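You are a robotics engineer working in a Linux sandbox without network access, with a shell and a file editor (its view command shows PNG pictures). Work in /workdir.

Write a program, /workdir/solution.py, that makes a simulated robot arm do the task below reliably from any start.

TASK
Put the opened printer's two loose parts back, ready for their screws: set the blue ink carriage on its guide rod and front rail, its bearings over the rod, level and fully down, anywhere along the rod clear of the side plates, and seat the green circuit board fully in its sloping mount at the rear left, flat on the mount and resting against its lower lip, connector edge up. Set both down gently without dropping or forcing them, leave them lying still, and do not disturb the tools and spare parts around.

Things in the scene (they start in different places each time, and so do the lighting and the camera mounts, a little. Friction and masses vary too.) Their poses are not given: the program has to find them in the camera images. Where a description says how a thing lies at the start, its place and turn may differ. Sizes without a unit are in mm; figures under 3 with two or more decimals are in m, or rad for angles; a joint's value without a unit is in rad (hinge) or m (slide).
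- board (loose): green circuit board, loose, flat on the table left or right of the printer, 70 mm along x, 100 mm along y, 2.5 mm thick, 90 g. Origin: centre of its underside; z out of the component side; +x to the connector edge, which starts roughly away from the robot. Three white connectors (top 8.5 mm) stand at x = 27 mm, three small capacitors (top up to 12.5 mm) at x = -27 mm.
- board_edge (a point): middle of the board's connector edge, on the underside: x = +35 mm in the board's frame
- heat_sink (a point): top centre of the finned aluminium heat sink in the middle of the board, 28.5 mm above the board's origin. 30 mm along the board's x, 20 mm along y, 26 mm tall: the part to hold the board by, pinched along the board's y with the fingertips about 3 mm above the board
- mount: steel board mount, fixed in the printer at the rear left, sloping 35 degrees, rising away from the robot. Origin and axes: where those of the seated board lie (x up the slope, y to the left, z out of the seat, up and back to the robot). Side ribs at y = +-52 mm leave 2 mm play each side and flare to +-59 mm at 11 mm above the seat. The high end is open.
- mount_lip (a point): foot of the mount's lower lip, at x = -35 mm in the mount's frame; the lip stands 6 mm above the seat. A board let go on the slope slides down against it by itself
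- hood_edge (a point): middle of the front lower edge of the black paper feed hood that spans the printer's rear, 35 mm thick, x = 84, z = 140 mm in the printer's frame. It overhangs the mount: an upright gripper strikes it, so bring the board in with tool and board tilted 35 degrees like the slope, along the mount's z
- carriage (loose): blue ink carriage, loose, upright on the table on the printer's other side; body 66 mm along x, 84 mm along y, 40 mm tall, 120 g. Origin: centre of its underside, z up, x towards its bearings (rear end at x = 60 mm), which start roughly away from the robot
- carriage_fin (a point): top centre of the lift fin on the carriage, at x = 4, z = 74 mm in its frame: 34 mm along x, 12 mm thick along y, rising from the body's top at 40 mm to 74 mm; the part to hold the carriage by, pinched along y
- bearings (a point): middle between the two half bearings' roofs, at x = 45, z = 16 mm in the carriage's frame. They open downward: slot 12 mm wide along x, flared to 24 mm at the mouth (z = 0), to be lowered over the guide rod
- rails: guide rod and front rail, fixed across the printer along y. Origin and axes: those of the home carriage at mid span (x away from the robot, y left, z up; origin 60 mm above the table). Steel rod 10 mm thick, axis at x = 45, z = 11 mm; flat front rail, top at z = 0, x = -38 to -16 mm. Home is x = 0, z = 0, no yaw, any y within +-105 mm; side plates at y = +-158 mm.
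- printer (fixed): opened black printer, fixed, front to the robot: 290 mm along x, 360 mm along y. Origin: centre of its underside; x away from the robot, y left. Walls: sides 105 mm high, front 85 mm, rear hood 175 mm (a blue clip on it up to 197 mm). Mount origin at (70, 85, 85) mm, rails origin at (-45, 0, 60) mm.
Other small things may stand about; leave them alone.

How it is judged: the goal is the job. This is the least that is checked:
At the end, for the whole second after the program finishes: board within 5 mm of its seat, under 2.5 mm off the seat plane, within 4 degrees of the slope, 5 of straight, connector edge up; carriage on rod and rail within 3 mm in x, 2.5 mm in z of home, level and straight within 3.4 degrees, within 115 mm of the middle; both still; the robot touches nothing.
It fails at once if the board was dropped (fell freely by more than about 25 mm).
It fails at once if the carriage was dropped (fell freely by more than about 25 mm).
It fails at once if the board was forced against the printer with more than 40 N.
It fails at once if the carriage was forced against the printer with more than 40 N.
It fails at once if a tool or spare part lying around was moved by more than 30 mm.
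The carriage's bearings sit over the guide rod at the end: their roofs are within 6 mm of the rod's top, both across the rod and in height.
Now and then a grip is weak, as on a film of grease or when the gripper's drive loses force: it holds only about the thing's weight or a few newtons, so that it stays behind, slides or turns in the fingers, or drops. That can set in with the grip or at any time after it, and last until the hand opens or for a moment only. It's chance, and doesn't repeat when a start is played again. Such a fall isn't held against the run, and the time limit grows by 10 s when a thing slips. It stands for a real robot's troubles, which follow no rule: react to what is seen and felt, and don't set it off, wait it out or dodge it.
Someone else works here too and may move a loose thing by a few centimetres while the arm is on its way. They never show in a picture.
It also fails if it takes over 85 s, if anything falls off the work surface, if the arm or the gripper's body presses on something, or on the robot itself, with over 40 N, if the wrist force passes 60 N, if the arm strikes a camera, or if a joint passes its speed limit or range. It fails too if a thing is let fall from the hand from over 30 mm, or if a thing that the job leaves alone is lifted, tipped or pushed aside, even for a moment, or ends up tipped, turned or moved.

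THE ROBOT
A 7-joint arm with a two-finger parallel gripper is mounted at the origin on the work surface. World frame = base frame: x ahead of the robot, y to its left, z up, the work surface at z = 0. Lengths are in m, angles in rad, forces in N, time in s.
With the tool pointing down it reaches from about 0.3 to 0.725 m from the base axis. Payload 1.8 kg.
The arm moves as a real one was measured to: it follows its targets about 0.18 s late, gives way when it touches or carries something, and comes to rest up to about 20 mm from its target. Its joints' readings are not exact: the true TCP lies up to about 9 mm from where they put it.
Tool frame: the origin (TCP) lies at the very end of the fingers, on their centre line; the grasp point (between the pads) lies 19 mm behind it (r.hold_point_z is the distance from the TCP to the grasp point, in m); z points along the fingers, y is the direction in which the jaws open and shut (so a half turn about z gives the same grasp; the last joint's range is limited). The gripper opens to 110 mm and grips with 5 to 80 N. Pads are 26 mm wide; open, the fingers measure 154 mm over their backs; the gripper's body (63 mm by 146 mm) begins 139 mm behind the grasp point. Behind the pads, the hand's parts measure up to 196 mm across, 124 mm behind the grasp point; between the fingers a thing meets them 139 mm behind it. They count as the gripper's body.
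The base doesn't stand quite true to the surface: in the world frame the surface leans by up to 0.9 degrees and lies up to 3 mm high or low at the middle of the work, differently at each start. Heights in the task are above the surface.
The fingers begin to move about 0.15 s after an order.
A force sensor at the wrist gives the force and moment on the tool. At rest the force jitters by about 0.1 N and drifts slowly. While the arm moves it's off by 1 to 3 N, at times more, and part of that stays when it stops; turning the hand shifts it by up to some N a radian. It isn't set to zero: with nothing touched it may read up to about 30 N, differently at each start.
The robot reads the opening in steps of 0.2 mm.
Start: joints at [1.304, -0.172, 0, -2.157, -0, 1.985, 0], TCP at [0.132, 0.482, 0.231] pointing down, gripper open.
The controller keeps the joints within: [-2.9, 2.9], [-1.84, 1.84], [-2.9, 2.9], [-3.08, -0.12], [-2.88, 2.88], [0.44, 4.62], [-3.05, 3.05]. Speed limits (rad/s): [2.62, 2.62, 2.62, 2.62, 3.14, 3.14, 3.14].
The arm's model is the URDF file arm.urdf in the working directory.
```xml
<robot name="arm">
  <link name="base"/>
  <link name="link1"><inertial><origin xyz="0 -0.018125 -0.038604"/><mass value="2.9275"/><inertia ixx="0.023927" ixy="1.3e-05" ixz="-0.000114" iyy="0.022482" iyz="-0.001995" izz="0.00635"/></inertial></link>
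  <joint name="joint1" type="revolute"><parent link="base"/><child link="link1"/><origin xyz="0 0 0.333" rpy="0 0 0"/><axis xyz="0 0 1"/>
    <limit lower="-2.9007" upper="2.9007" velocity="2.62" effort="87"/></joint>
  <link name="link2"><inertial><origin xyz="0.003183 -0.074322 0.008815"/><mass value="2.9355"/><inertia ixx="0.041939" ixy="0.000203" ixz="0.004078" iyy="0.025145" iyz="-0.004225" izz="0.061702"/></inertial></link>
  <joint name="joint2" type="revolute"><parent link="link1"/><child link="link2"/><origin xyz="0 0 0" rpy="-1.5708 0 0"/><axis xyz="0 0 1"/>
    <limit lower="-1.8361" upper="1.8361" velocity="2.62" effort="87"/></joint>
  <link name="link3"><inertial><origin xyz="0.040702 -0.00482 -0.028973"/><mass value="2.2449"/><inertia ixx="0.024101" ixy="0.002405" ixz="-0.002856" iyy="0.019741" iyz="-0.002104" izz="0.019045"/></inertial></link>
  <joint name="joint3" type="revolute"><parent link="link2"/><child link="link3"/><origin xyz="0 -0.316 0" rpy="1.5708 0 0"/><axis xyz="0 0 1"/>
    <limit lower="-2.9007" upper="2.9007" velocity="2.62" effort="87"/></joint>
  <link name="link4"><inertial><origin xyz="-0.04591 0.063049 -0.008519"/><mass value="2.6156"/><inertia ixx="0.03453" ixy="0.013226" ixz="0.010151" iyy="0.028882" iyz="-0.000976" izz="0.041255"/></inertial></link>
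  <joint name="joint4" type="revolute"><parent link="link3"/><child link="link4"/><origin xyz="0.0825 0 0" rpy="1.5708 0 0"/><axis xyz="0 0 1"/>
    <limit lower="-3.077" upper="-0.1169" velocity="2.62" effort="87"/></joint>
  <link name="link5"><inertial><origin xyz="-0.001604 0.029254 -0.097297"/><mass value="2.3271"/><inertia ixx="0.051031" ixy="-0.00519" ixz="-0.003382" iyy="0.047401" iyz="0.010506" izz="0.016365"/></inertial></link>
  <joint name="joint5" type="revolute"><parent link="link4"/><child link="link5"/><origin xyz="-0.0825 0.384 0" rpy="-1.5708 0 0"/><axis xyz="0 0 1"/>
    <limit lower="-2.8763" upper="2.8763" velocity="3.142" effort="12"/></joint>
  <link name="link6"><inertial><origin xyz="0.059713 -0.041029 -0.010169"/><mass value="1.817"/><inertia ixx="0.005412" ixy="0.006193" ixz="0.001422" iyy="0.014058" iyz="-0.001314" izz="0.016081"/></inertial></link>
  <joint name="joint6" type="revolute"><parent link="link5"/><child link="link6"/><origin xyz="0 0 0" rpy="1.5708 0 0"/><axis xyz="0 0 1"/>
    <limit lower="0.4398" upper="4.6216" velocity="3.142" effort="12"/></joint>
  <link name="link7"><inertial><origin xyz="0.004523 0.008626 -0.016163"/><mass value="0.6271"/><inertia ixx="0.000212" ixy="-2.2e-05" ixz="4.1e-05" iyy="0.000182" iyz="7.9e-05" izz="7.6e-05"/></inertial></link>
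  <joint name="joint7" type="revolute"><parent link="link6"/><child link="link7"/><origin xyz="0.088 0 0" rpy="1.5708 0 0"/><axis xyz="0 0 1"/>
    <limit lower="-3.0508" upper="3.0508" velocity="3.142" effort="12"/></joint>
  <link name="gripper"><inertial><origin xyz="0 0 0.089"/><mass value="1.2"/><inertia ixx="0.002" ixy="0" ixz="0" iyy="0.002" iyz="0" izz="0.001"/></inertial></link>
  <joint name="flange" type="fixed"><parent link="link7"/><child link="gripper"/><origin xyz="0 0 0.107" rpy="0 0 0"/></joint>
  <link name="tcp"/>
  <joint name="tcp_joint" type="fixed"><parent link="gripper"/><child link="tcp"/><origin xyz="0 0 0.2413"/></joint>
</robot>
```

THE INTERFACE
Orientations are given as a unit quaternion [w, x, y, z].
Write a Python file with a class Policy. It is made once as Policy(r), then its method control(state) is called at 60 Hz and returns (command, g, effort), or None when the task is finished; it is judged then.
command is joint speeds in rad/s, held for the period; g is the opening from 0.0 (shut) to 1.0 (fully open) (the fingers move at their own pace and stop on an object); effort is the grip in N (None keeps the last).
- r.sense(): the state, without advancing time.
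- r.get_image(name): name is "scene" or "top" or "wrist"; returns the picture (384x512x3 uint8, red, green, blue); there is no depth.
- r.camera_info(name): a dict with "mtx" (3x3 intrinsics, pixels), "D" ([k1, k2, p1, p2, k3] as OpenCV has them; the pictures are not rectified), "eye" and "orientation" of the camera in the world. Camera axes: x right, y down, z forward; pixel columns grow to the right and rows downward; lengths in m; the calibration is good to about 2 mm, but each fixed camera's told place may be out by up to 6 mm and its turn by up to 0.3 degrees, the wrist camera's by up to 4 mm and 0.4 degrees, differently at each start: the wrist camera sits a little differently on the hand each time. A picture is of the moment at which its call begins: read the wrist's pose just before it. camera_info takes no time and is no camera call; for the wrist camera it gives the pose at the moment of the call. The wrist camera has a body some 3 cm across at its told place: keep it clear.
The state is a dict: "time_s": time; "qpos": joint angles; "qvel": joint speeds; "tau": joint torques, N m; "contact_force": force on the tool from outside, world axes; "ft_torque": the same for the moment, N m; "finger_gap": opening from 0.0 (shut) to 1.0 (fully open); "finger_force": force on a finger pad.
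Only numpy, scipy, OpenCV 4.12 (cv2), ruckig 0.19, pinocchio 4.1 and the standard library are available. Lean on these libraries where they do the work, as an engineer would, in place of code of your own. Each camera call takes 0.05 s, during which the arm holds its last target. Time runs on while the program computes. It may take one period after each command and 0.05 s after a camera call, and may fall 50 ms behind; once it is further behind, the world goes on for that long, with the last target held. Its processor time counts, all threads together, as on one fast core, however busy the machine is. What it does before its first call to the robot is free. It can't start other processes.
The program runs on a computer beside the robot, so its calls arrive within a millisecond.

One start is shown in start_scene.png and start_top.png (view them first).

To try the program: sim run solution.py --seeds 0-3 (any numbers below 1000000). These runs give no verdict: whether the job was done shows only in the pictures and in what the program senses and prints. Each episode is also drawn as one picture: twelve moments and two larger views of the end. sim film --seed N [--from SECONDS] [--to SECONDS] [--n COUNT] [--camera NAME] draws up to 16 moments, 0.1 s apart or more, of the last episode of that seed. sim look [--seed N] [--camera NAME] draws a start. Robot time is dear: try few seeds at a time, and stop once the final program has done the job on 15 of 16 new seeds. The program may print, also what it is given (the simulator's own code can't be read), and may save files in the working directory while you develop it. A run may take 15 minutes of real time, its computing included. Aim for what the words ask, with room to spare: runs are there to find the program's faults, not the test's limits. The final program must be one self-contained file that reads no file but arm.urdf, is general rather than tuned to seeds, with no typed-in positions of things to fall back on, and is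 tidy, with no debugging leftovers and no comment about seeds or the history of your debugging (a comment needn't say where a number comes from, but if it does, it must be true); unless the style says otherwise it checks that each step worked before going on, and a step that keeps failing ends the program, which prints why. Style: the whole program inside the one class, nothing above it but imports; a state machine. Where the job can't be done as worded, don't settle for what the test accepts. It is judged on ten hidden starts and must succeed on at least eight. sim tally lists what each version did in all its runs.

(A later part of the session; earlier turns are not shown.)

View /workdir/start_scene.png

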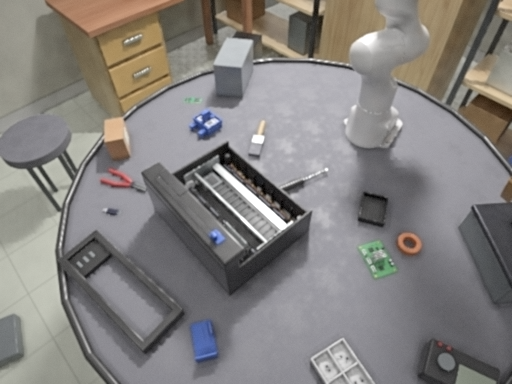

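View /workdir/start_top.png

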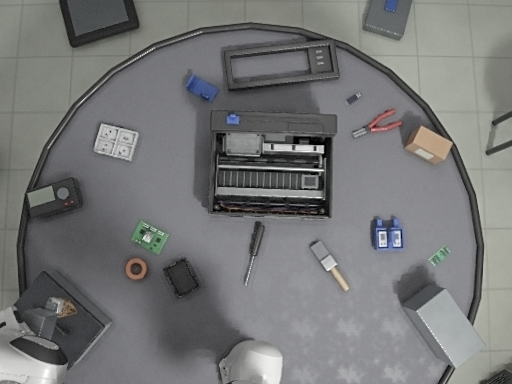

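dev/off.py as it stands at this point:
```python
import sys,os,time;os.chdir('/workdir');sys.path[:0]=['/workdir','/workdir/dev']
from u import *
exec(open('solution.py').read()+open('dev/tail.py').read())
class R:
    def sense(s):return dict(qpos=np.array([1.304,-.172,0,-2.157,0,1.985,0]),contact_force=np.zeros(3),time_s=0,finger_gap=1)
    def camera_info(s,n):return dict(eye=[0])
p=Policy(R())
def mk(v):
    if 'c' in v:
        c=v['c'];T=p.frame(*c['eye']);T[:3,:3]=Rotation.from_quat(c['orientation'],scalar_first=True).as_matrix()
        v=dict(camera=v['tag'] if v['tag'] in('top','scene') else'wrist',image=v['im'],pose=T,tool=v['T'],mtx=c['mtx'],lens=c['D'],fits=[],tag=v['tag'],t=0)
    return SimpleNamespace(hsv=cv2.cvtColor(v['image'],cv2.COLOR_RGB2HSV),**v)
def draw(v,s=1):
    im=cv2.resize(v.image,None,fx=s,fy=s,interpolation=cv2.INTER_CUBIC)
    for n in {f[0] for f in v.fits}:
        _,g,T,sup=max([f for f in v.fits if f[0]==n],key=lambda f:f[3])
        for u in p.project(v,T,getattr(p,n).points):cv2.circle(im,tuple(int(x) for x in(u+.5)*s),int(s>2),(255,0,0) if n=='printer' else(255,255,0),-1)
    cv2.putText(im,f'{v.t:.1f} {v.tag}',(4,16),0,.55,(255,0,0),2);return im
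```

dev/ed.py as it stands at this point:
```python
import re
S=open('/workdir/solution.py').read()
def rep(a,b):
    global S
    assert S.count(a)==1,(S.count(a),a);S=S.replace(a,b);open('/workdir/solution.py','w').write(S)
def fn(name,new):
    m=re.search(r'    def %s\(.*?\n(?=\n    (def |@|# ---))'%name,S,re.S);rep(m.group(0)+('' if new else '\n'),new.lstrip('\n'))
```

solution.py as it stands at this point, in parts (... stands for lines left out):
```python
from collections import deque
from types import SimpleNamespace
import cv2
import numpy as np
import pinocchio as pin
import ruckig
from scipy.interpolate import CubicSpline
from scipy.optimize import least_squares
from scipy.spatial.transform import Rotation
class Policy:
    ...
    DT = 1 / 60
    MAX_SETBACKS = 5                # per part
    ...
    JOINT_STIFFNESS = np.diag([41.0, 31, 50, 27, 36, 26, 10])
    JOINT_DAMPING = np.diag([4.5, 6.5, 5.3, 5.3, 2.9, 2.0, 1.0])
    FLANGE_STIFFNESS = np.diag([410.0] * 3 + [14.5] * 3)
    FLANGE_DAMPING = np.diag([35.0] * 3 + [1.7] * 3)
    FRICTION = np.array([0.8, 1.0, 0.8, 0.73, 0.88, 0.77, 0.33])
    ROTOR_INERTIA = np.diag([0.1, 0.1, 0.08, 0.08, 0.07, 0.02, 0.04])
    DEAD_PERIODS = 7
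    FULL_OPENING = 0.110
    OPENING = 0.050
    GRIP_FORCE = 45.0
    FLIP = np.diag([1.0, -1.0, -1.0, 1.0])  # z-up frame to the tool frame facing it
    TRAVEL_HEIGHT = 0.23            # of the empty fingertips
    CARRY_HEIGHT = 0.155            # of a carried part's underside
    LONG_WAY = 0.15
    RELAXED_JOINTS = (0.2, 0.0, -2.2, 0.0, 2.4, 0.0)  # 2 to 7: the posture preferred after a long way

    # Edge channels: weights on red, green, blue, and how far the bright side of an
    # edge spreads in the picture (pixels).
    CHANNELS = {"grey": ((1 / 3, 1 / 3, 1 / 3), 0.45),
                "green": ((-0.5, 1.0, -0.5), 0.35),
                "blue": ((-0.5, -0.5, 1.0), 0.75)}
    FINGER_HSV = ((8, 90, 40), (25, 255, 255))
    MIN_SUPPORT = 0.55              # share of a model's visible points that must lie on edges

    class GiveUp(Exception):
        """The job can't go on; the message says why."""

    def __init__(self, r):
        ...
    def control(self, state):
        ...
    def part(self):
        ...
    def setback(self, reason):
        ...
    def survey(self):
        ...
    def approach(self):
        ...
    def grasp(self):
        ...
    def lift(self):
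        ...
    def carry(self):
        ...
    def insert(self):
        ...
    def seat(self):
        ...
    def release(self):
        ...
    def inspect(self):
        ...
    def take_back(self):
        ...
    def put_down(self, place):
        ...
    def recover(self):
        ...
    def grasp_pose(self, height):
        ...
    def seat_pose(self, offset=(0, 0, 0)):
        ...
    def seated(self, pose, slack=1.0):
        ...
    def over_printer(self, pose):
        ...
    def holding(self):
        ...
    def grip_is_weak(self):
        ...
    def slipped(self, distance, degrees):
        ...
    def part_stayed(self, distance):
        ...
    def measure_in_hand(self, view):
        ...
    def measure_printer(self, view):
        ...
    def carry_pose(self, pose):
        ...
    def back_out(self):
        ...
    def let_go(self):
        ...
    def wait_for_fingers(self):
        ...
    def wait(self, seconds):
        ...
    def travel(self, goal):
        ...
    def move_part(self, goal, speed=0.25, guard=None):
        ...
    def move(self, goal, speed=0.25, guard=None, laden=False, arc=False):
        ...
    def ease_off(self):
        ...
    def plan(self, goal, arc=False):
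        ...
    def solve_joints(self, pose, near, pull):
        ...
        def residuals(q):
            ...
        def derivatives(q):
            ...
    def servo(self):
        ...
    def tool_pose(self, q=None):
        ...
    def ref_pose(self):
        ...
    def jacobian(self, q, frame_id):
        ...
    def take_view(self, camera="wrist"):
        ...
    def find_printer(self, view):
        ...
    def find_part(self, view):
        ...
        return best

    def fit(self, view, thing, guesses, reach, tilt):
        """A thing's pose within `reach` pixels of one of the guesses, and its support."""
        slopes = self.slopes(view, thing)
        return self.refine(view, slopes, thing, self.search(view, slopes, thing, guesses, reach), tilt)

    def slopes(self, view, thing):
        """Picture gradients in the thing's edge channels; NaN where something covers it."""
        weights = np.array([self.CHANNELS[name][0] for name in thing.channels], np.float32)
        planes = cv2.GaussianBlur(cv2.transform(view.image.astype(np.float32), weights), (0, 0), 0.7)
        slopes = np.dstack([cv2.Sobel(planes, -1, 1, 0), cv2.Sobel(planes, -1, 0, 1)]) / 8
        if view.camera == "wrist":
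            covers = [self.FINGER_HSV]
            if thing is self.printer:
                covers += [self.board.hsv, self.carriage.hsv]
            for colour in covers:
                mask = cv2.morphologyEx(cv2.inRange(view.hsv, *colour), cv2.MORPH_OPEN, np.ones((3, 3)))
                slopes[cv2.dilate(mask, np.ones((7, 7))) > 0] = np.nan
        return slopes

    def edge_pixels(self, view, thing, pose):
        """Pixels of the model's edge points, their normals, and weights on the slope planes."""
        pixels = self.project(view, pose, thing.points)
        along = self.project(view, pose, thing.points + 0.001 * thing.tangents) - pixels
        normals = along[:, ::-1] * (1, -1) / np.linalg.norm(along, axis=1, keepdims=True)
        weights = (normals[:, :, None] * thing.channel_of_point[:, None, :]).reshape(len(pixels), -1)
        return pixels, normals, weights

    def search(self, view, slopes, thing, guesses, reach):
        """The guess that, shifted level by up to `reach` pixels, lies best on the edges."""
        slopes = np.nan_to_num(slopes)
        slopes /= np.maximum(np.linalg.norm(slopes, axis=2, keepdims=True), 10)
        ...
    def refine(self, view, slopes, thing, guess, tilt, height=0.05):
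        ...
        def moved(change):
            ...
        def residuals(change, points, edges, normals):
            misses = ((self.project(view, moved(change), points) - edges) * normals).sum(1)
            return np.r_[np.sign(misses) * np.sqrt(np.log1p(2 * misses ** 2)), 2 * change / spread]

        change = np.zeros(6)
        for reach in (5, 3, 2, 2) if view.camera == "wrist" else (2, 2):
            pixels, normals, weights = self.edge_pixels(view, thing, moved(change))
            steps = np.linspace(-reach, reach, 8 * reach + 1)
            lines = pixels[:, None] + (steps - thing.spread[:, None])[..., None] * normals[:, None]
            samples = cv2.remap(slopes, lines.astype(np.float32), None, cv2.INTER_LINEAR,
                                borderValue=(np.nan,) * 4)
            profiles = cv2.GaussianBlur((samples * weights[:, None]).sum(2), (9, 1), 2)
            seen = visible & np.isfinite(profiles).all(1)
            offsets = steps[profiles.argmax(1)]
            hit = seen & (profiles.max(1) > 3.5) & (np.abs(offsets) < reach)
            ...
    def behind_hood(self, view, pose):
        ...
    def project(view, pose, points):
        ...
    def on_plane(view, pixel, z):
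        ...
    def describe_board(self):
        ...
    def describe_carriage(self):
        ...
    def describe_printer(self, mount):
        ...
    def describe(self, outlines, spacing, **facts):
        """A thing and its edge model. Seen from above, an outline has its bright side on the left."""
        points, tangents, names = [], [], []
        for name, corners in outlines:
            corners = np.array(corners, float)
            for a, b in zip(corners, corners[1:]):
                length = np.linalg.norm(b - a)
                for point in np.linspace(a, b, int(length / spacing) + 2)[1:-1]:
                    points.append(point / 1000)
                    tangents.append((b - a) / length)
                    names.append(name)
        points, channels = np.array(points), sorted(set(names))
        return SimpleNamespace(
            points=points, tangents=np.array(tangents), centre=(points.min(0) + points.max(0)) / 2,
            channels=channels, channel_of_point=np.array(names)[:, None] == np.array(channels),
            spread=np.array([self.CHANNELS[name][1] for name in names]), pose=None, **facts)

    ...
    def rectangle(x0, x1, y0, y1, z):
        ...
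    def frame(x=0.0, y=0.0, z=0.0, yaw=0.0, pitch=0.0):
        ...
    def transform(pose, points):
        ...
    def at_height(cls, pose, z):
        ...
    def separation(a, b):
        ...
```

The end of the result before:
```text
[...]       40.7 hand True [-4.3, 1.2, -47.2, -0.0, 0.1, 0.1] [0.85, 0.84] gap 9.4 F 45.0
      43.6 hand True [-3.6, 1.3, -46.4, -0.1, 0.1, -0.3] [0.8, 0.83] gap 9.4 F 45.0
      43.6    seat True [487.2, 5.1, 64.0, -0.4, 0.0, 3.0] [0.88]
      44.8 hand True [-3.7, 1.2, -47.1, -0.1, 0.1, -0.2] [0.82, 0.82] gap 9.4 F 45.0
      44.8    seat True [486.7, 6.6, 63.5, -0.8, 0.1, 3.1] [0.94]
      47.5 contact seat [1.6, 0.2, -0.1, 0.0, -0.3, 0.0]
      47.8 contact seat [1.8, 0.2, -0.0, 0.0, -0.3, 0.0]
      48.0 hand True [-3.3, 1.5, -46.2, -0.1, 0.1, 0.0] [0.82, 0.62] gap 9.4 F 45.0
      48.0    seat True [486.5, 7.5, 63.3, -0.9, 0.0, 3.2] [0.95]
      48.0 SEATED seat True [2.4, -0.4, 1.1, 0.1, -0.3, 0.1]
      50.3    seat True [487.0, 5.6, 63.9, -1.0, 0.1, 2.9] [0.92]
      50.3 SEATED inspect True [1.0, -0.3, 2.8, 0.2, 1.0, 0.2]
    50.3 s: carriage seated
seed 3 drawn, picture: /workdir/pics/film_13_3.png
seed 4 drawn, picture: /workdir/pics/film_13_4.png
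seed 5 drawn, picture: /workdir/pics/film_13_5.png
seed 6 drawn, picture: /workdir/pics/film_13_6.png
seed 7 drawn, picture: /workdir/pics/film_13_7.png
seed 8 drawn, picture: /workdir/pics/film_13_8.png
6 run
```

```bash
cd /workdir; cat > dev/z.py <<'E'
from off import *
ims=[]
for k in('319785','362632','323834'):
    V=[mk(v) for v in load('r'+k)[1]]
    for tag in('board seat','board inspect','carriage seat'):
        v=[v for v in V if v.tag==tag] or [v for v in V if v.tag=='board insert'][1:];v=v[0];n=v.tag.split()[0];T=[f for f in v.fits if f[0]==n][0][2];c=(p.project(v,T,getattr(p,n).centre[None])[0]*4).astype(int)
        ims.append(draw(v,4)[c[1]-280:c[1]+240,c[0]-330:c[0]+330])
sheet(ims,3)
E
python3 dev/z.py; sim film --seed 5 --from 25 --to 35 --n 12
```

View /tmp/a.png

```text
key 0
picture: /workdir/pics/part_0_5.png
```

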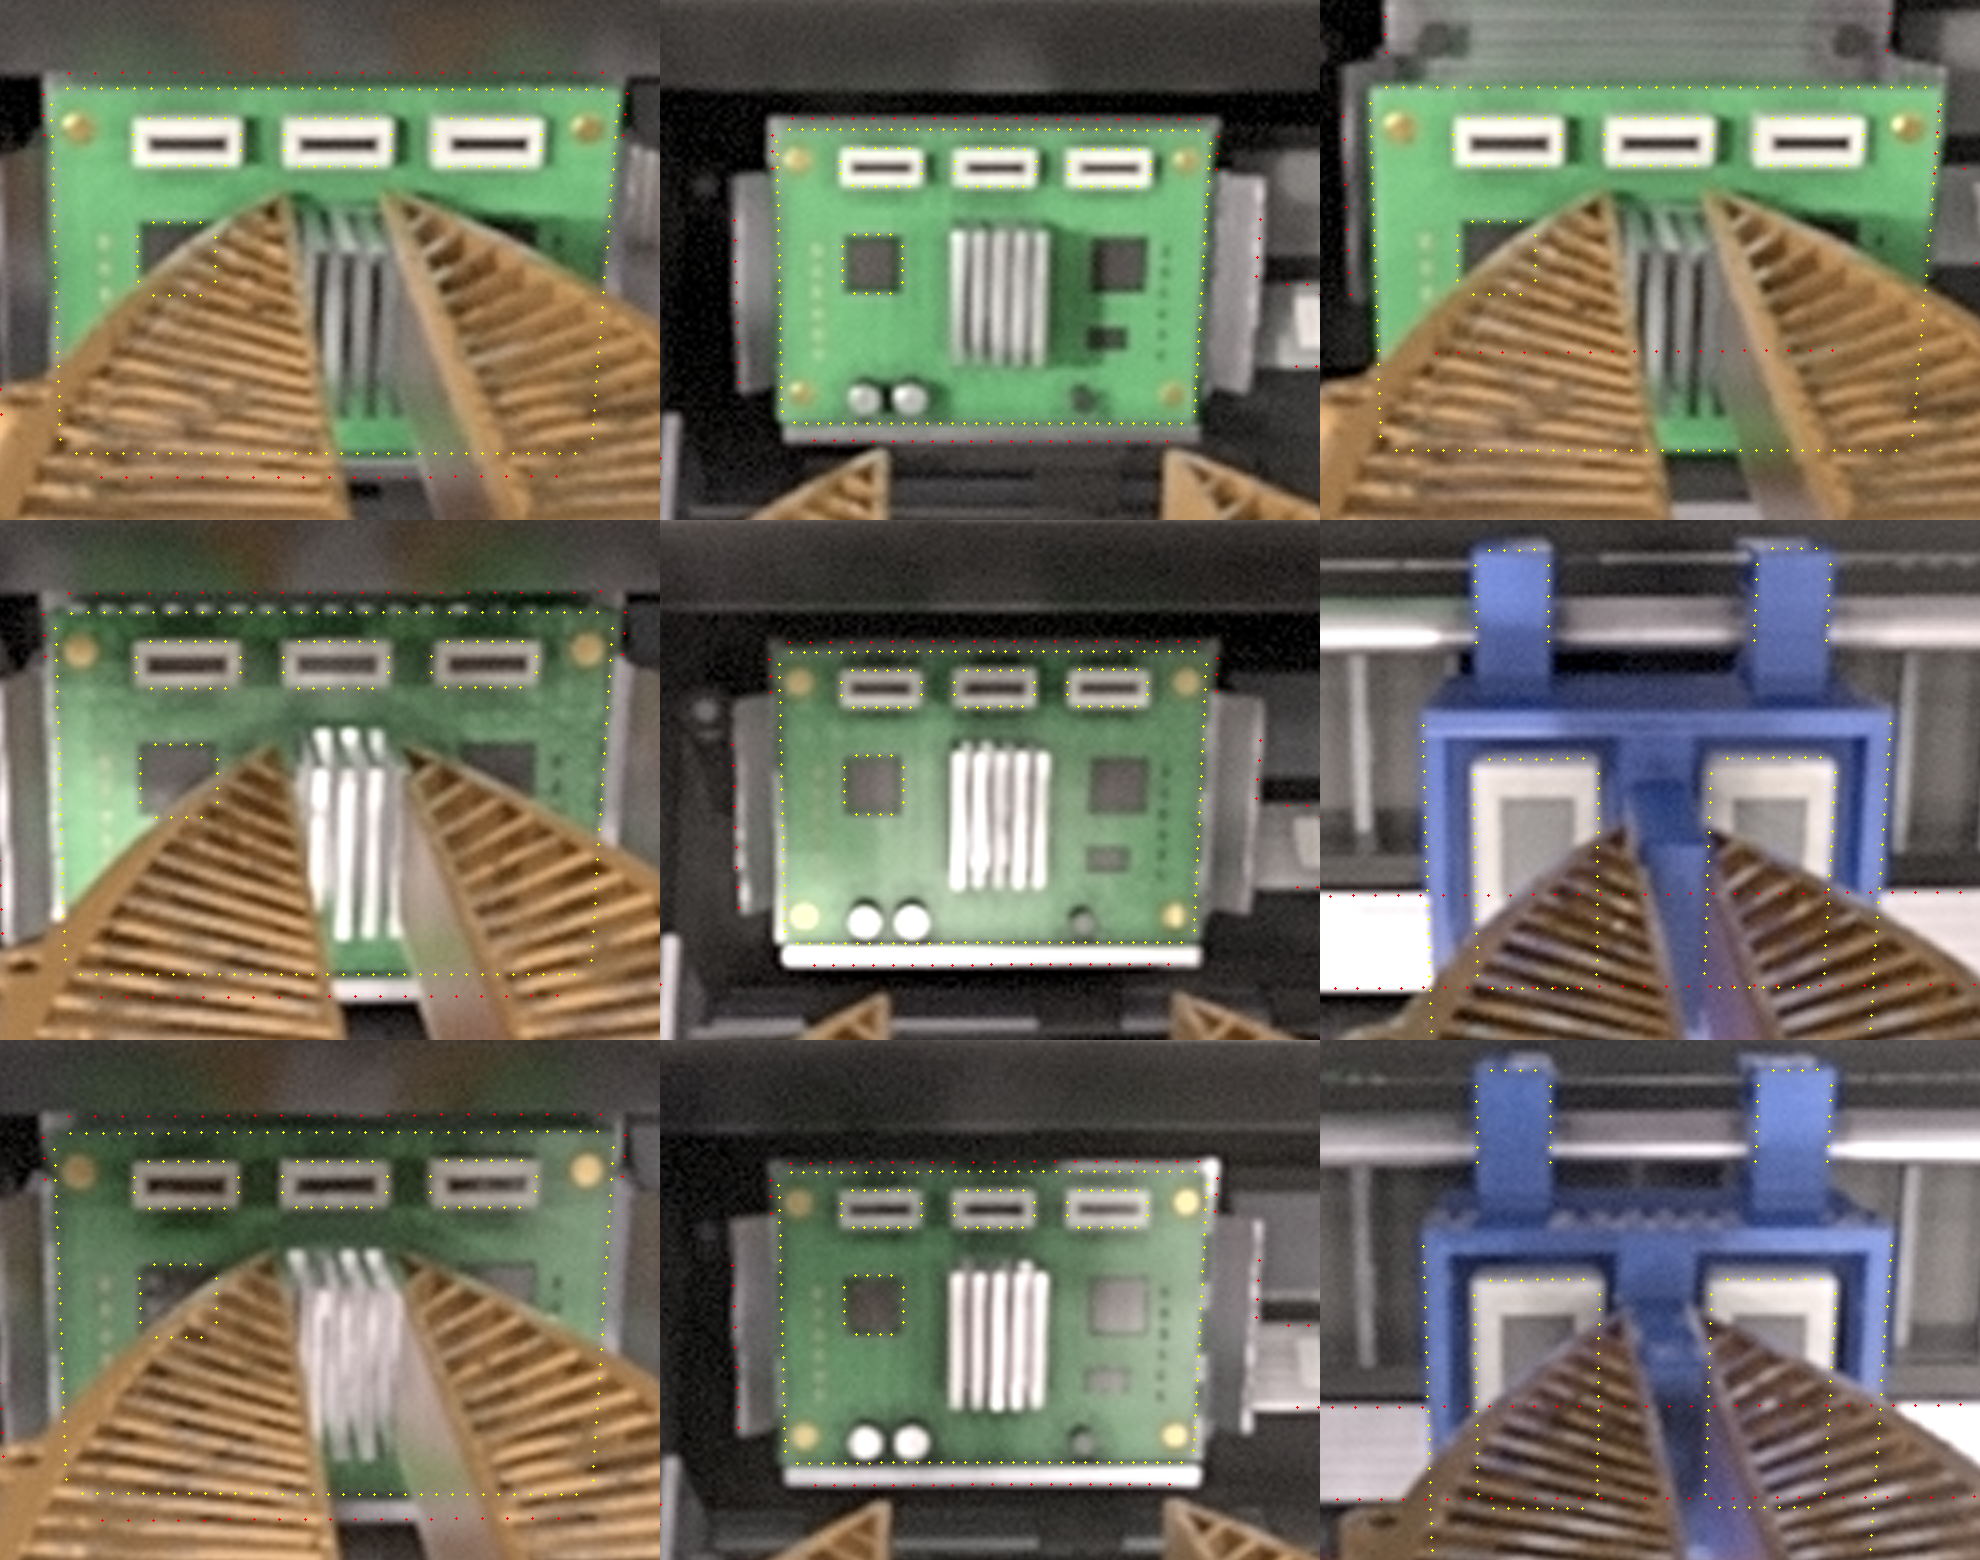

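```bash
cd /workdir; cat > dev/lin.py <<'E'
from off import *
from multiprocessing import Pool
keys='328195 316847 311335 323834 319785 362632 295714 349233'.split()
def job(a):
    gam,sp=a;base={n:getattr(p,n).spread.copy() for n in('board','carriage','printer')}
    for n in base:getattr(p,n).spread=base[n]*sp
    out={}
    for k in keys:
        for v in load('r'+k)[1]:
            v=mk(v);n,st=v.tag.split()
            if st not in('seat','inspect','lift'):continue
            L=(v.image/255.).astype(np.float32)**gam;m=cv2.blur(L.mean(2),(41,41))+.01;v.image=L*(255/gam*m**(1/gam-1))[...,None];F=list(v.fits);P={}
            for name in(n,'printer'):
                f=[f for f in F if f[0]==name]
                if f:th=getattr(p,name);P[name]=p.refine(v,p.slopes(v,th),th,f[0][2],.005)[0]
            if st=='lift':h=np.linalg.inv(v.tool)@P[n];continue
            out.setdefault(v.tag,[]).append(six(np.linalg.inv(P['printer']@getattr(p,n).seat)@P[n])[:3])
            if st=='seat':out.setdefault(n+' hand',[]).append(six(np.linalg.inv(v.tool@h)@P[n])[:3])
    for n in base:getattr(p,n).spread=base[n]
    return a,out
for a,o in Pool(4).map(job,[(1,1),(1.6,.5),(2.2,0),(2.8,0)]):
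    print(a)
    for k,x in o.items():x=np.array(x);print('  ',k,x[:,0].mean().round(1),x[:,0].std().round(2),x[:,2],x[:,2].std().round(2))
E
OMP_NUM_THREADS=1 python3 dev/lin.py
```

View /workdir/pics/part_0_5.png

```text
key 0
(1, 1)
   board inspect 2.2 0.26 [ 1.6  1.1  2.  -0.2  3.9 -1.2  3.6  1.6] 1.61
   carriage inspect 1.1 0.53 [1.6 2.8 2.6 1.7 1.1 2.8] 0.66
   board seat 2.0 0.41 [ 1.9  0.1  2.4 -0.3  1.9  0.5] 1.02
   board hand -0.6 0.38 [-1.2 -2.   0.8 -2.5 -1.6 -6.2] 2.1
   carriage seat 2.1 0.63 [2.6 1.2 0.5 1.1] 0.77
   carriage hand 1.5 1.53 [0.2 0.8 0.8 0.9] 0.28
(1.6, 0.5)
   board inspect 2.3 0.21 [ 2.5  1.3  2.6  1.4  3.3 -0.2  2.5  2.5] 1.03
   carriage inspect 1.0 0.59 [1.4 2.2 2.  1.4 1.2 2.1] 0.39
   board seat 2.3 0.24 [2.9 0.7 2.6 1.5 3.6 1.7] 0.97
   board hand -0.2 0.24 [-0.4 -1.   0.8 -0.5 -0.1 -5. ] 1.86
   carriage seat 1.8 0.61 [2.1 0.8 0.9 1.1] 0.52
   carriage hand 1.3 1.54 [-1.   0.1 -0.3  0.2] 0.47
(2.2, 0)
   board inspect 2.4 0.24 [2.5 0.3 1.8 0.5 3.  2.2 1.6 0.9] 0.91
   carriage inspect 1.2 0.56 [2.5 3.2 3.  2.6 2.2 2.9] 0.33
   board seat 2.5 0.17 [3.7 1.4 2.9 3.2 4.4 2.2] 0.97
   board hand 0.0 0.3 [ 0.2 -0.2  0.6  1.3  0.6 -4.8] 2.03
   carriage seat 1.9 0.7 [3.1 1.  1.3 1.5] 0.81
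   carriage hand 1.2 1.58 [-0.8  0.1 -0.4  0. ] 0.36
(2.8, 0)
   board inspect 2.3 0.26 [ 3.  -0.9  0.3  0.5  2.2  4.4  0.2 -0.3] 1.71
   carriage inspect 1.0 0.51 [1.9 2.5 2.3 1.7 1.  2.3] 0.5
   board seat 2.6 0.17 [3.7 2.5 2.5 3.9 4.6 1.4] 1.07
   board hand 0.2 0.46 [ 0.3  1.2  0.8  2.4  0.9 -5.4] 2.51
   carriage seat 1.5 0.63 [2.8 0.5 0.7 0.8] 0.93
   carriage hand 1.1 1.57 [-0.7  0.4 -0.9  0.2] 0.56
```

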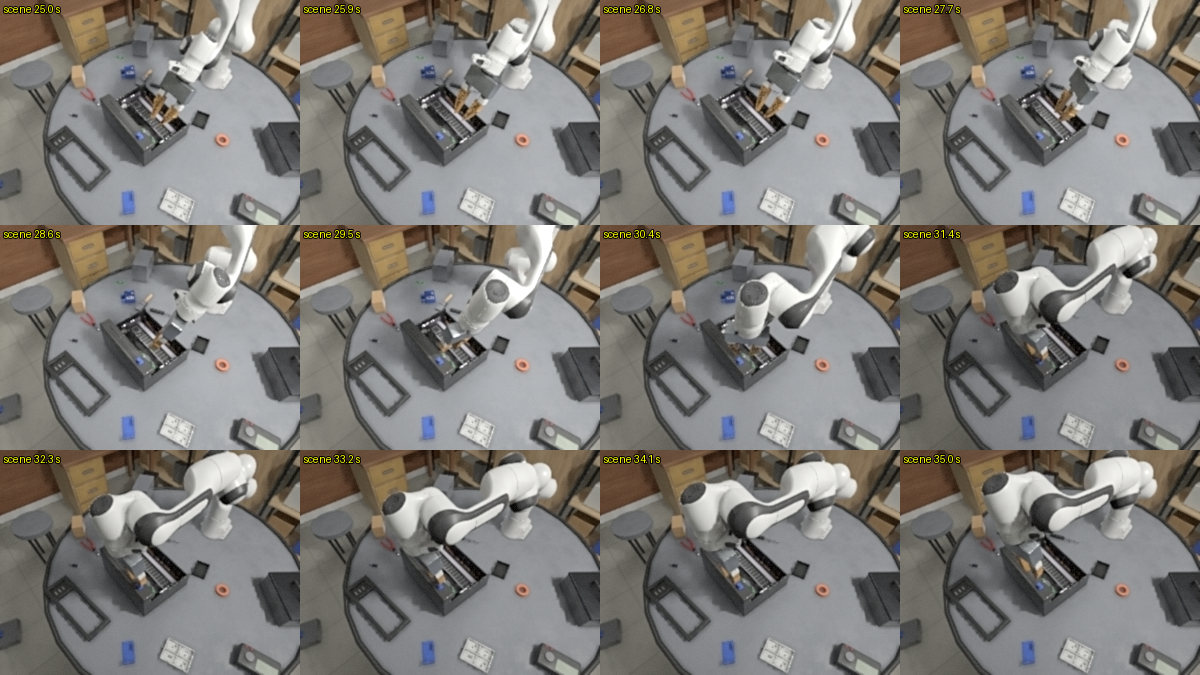

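```bash
cd /workdir/dev; python3 - <<'E'
from ed import *
import ed
a=ed.S.index("    # Edge channels");b=ed.S.index("    FINGER_HSV")
rep(ed.S[a:b],'''    # Edge channels: weights on red, green and blue.
    CHANNELS = {"grey": (1 / 3, 1 / 3, 1 / 3), "green": (-0.5, 1.0, -0.5), "blue": (-0.5, -0.5, 1.0)}
    FINGER_HOLDER_ROW = 305         # the wrist picture shows mostly the hand below this row
''')
fn('slopes','''
    def slopes(self, view, thing):
        """Picture gradients in the thing's edge channels; NaN where something covers it.

        They are taken in linear light, where blur doesn't make bright shapes look larger.
        """
        light = cv2.GaussianBlur(view.image.astype(np.float32) ** 2, (0, 0), 0.7)
        level = cv2.blur(cv2.cvtColor(light, cv2.COLOR_RGB2GRAY), (41, 41)) + 25 ** 2
        planes = cv2.transform(light, np.float32([self.CHANNELS[name] for name in thing.channels]))
        slopes = np.dstack([cv2.Sobel(planes, -1, 1, 0), cv2.Sobel(planes, -1, 0, 1)])
        slopes /= 16 * np.sqrt(level)[..., None]
        if view.camera == "wrist":
            slopes[self.FINGER_HOLDER_ROW:] = np.nan
            covers = [self.FINGER_HSV]
            if thing is self.printer:
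                covers += [self.board.hsv, self.carriage.hsv]
            for colour in covers:
                mask = cv2.morphologyEx(cv2.inRange(view.hsv, *colour), cv2.MORPH_OPEN, np.ones((3, 3)))
                slopes[cv2.dilate(mask, np.ones((7, 7))) > 0] = np.nan
        return slopes
''')
rep("(steps - thing.spread[:, None])[..., None]","steps[:, None]")
rep("spread=np.array([self.CHANNELS[name][1] for name in names]), ","")
rep("profiles.max(1) > 3.5","profiles.max(1) > 2.5")
E
cat > ba3.py <<'E'
from off import *
import off
from scipy.sparse import lil_matrix
keys='328195 316847 311335 323834 319785 362632 295714 349233'.split()
P0=dict(py=161.8,pz=87.6,lx=-38,wy=60.4,wz=12,tx=39,ty=52.5,t0=53.5,t1=75.5,tz=74.4,te=-157.6,s0=-2.3,sd=-63.9,sw=5.3,sz=77,q0=-52.5,q1=-12.3,q2=-144.8,q3=-94.8,qz=51.4,
 c0=22.6,c1=31,cw=9.2,cy=26,k0=-3,k1=11,k2=21,k3=35,m0=-3,m1=10,m2=-36,m3=-23,b0=19.2,b1=32.7,bz=26.7,w0=-22.4,w1=23.2,w2=10.3,w3=33.1,cz=37.7)
K=list(P0);Rc=p.rectangle
def outl(g,n):
    if n=='board':return[('green',Rc(-35,35,-50,50,2.5)),('green',Rc(g.k0,g.k1,g.k2,g.k3,4)[::-1]),('green',Rc(g.m0,g.m1,g.m2,g.m3,4)[::-1])]+[('grey',Rc(g.c0,g.c1,y-g.cw,y+g.cw,8.5)) for y in(-g.cy,0,g.cy)]
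    if n=='carriage':return[('blue',Rc(-33,33,-42,42,40)[1:])]+[('blue',[(40,a,g.bz),(60,a,g.bz),(60,b,g.bz),(40,b,g.bz)]) for a,b in((g.b0,g.b1),(-g.b1,-g.b0))]+[('grey',Rc(g.w0,g.w1,a,b,g.cz)) for a,b in((g.w2,g.w3),(-g.w3,-g.w2))]
    L=[1000*p.transform(p.board.seat,np.array(l)/1000) for l in[[(g.lx,48,6),(g.lx,-48,6)],[(22,g.wy,g.wz),(-26,g.wy,g.wz)],[(0,-g.wy,g.wz),(22,-g.wy,g.wz)],[(24,-g.ty,0),(g.tx,-g.ty,0),(g.tx,g.ty,0),(24,g.ty,0)]]]
    L+=[[(-61,-155,60),(-61,155,60)],[(-83,155,60),(-83,-155,60)],[(30,g.py,g.pz),(-85,g.py,g.pz)],[(-85,-g.py,g.pz),(30,-g.py,g.pz)],[(g.t0,15,g.tz),(g.t0,g.te,g.tz),(g.t1,g.te,g.tz),(g.t1,15,g.tz)],Rc(g.q0,g.q1,g.q2,g.q3,g.qz)]
    for y in g.s0+g.sd*np.arange(3):L+=[[(76,y-g.sw,g.sz),(58,y-g.sw,g.sz)],[(58,y+g.sw,g.sz),(76,y+g.sw,g.sz)]]
    return[('grey',l) for l in L]
def ends(x,n):return np.array([(a,b) for c,l in outl(SimpleNamespace(**dict(zip(K,x))),n) for a,b in zip(l,l[1:])],float)
x0=np.array(list(P0.values()));NM=('board','carriage','printer');IDX={};TH={}
for n,sp in zip(NM,(3,3,5)):
    e=ends(x0,n);N=(np.array([np.linalg.norm(b-a) for a,b in e])/sp).astype(int);IDX[n]=np.repeat(np.arange(len(N)),N),np.hstack([(np.arange(k)+1)/(k+1) for k in N])[:,None];TH[n]=p.describe(outl(SimpleNamespace(**P0),n),sp)
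def pts(x,n):e=ends(x,n)[IDX[n][0]]/1e3;return e[:,0]+IDX[n][1]*(e[:,1]-e[:,0])
def pr(v,T,X):
    q=p.transform(np.linalg.inv(v.pose)@T,X);u=q[:,:2]/q[:,2:];return u*(1+v.lens[0]*(u*u).sum(1,keepdims=True))*v.mtx[0,0]+v.mtx[:2,2]
W=[]
for k in keys:
    for v in load('r'+k)[1]:
        v=mk(v);n,st=v.tag.split();F={f[0]:f[2] for f in v.fits[::-1] if f[3]>.6}
        if st=='approach' and n in F:W.append([v,n,F[n],None])
        if st in('insert','inspect') and 'printer' in F:
            e=six(np.linalg.inv(F['printer']@getattr(p,n).seat)@F[n]);W.append([v,'printer',F['printer'],(n,F[n]) if st=='inspect' else None])
def poses(w,x):
    T=w[2]@pin.exp6(x[:6]/1e3).homogeneous;o=[(w[1],T)]
    if w[3]:n=w[3][0];o.append((n,T@getattr(p,n).seat@p.frame(x[6]/1e3,x[7]/1e3,0,x[8]/1e3)))
    return o
def meas(v,n,T,x):
    th=TH[n];th.points=pts(x,n);px,nr,wt=p.edge_pixels(v,th,T);s=np.linspace(-2.5,2.5,41);S=cv2.remap(p.slopes(v,getattr(p,n)),(px[:,None]+s[:,None]*nr[:,None]).astype(np.float32),None,1,borderValue=(np.nan,)*4)
    g=cv2.GaussianBlur((S*wt[:,None]).sum(2),(17,1),4);o=s[g.argmax(1)];ok=np.isfinite(g).all(1)&(g.max(1)>2.5)&(abs(o)<2.5)
    if n=='printer':p.printer.points=th.points;ok&=~p.behind_hood(v,T)
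    return (px+o[:,None]*nr)[ok],nr[ok],ok
x=np.r_[x0,np.zeros(9*len(W))];nk=len(K)
for it in range(2):
    M=[[meas(w[0],n,w[3][1] if j else T,x[:nk]) for j,(n,T) in enumerate(poses(w,x[nk+9*i:]))] for i,w in enumerate(W)]
    def blocks(x):
        X={n:pts(x[:nk],n) for n in NM};B=[]
        for i,w in enumerate(W):
            y=x[nk+9*i:][:9];ps=poses(w,y);r=[ps[0][1][2,:2]*150,y[6:]*[30 if w[3] and w[3][0]=='board' else 3,.01,.01]]
            for(n,T),(m,nr,ok) in zip(ps,M[i]):e=((pr(w[0],T,X[n][ok])-m)*nr).sum(1);r.append(np.sign(e)*np.sqrt(np.log1p(2*e*e)))
            B.append(np.hstack(r))
        return B+[(x[:nk]-x0)/3]
    B=blocks(x);sp=lil_matrix((sum(map(len,B)),len(x)),dtype=int);sp[:,:nk]=1;o=0
    for i,b in enumerate(B[:-1]):sp[o:o+len(b),nk+9*i:nk+9*i+9]=1;o+=len(b)
    r=least_squares(lambda x:np.hstack(blocks(x)),x,jac_sparsity=sp,x_scale='jac',max_nfev=30);x=r.x;print(r.cost,len(r.fun),{k:round(float(a),1) for k,a in zip(K,x)})
E
time OMP_NUM_THREADS=1 python3 ba3.py
```

```text
key 0
1384.2597862137927 15497 {'py': 161.7, 'pz': 84.2, 'lx': -39.7, 'wy': 60.2, 'wz': 11.7, 'tx': 36.9, 'ty': 52.1, 't0': 51.8, 't1': 74.3, 'tz': 72.6, 'te': -156.7, 's0': -1.7, 'sd': -63.8, 'sw': 5.1, 'sz': 74.5, 'q0': -53.3, 'q1': -13.0, 'q2': -144.4, 'q3': -93.9, 'qz': 49.1, 'c0': 22.3, 'c1': 30.9, 'cw': 9.4, 'cy': 25.9, 'k0': -3.4, 'k1': 10.9, 'k2': 20.9, 'k3': 34.8, 'm0': -3.2, 'm1': 10.8, 'm2': -36.7, 'm3': -22.8, 'b0': 19.0, 'b1': 32.8, 'bz': 25.4, 'w0': -22.7, 'w1': 23.2, 'w2': 10.1, 'w3': 33.3, 'cz': 35.8}
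1412.1482527823343 15576 {'py': 161.7, 'pz': 84.2, 'lx': -39.6, 'wy': 60.2, 'wz': 11.8, 'tx': 37.0, 'ty': 52.2, 't0': 51.8, 't1': 74.3, 'tz': 72.5, 'te': -156.8, 's0': -1.7, 'sd': -63.8, 'sw': 5.1, 'sz': 74.5, 'q0': -53.3, 'q1': -13.0, 'q2': -144.4, 'q3': -93.9, 'qz': 49.1, 'c0': 22.3, 'c1': 30.9, 'cw': 9.4, 'cy': 25.9, 'k0': -3.4, 'k1': 10.9, 'k2': 20.9, 'k3': 34.8, 'm0': -3.2, 'm1': 10.8, 'm2': -36.7, 'm3': -22.9, 'b0': 19.0, 'b1': 32.8, 'bz': 25.5, 'w0': -22.7, 'w1': 23.2, 'w2': 10.1, 'w3': 33.3, 'cz': 35.9}

real	0m10.342s
user	0m9.968s
sys	0m0.281s
```

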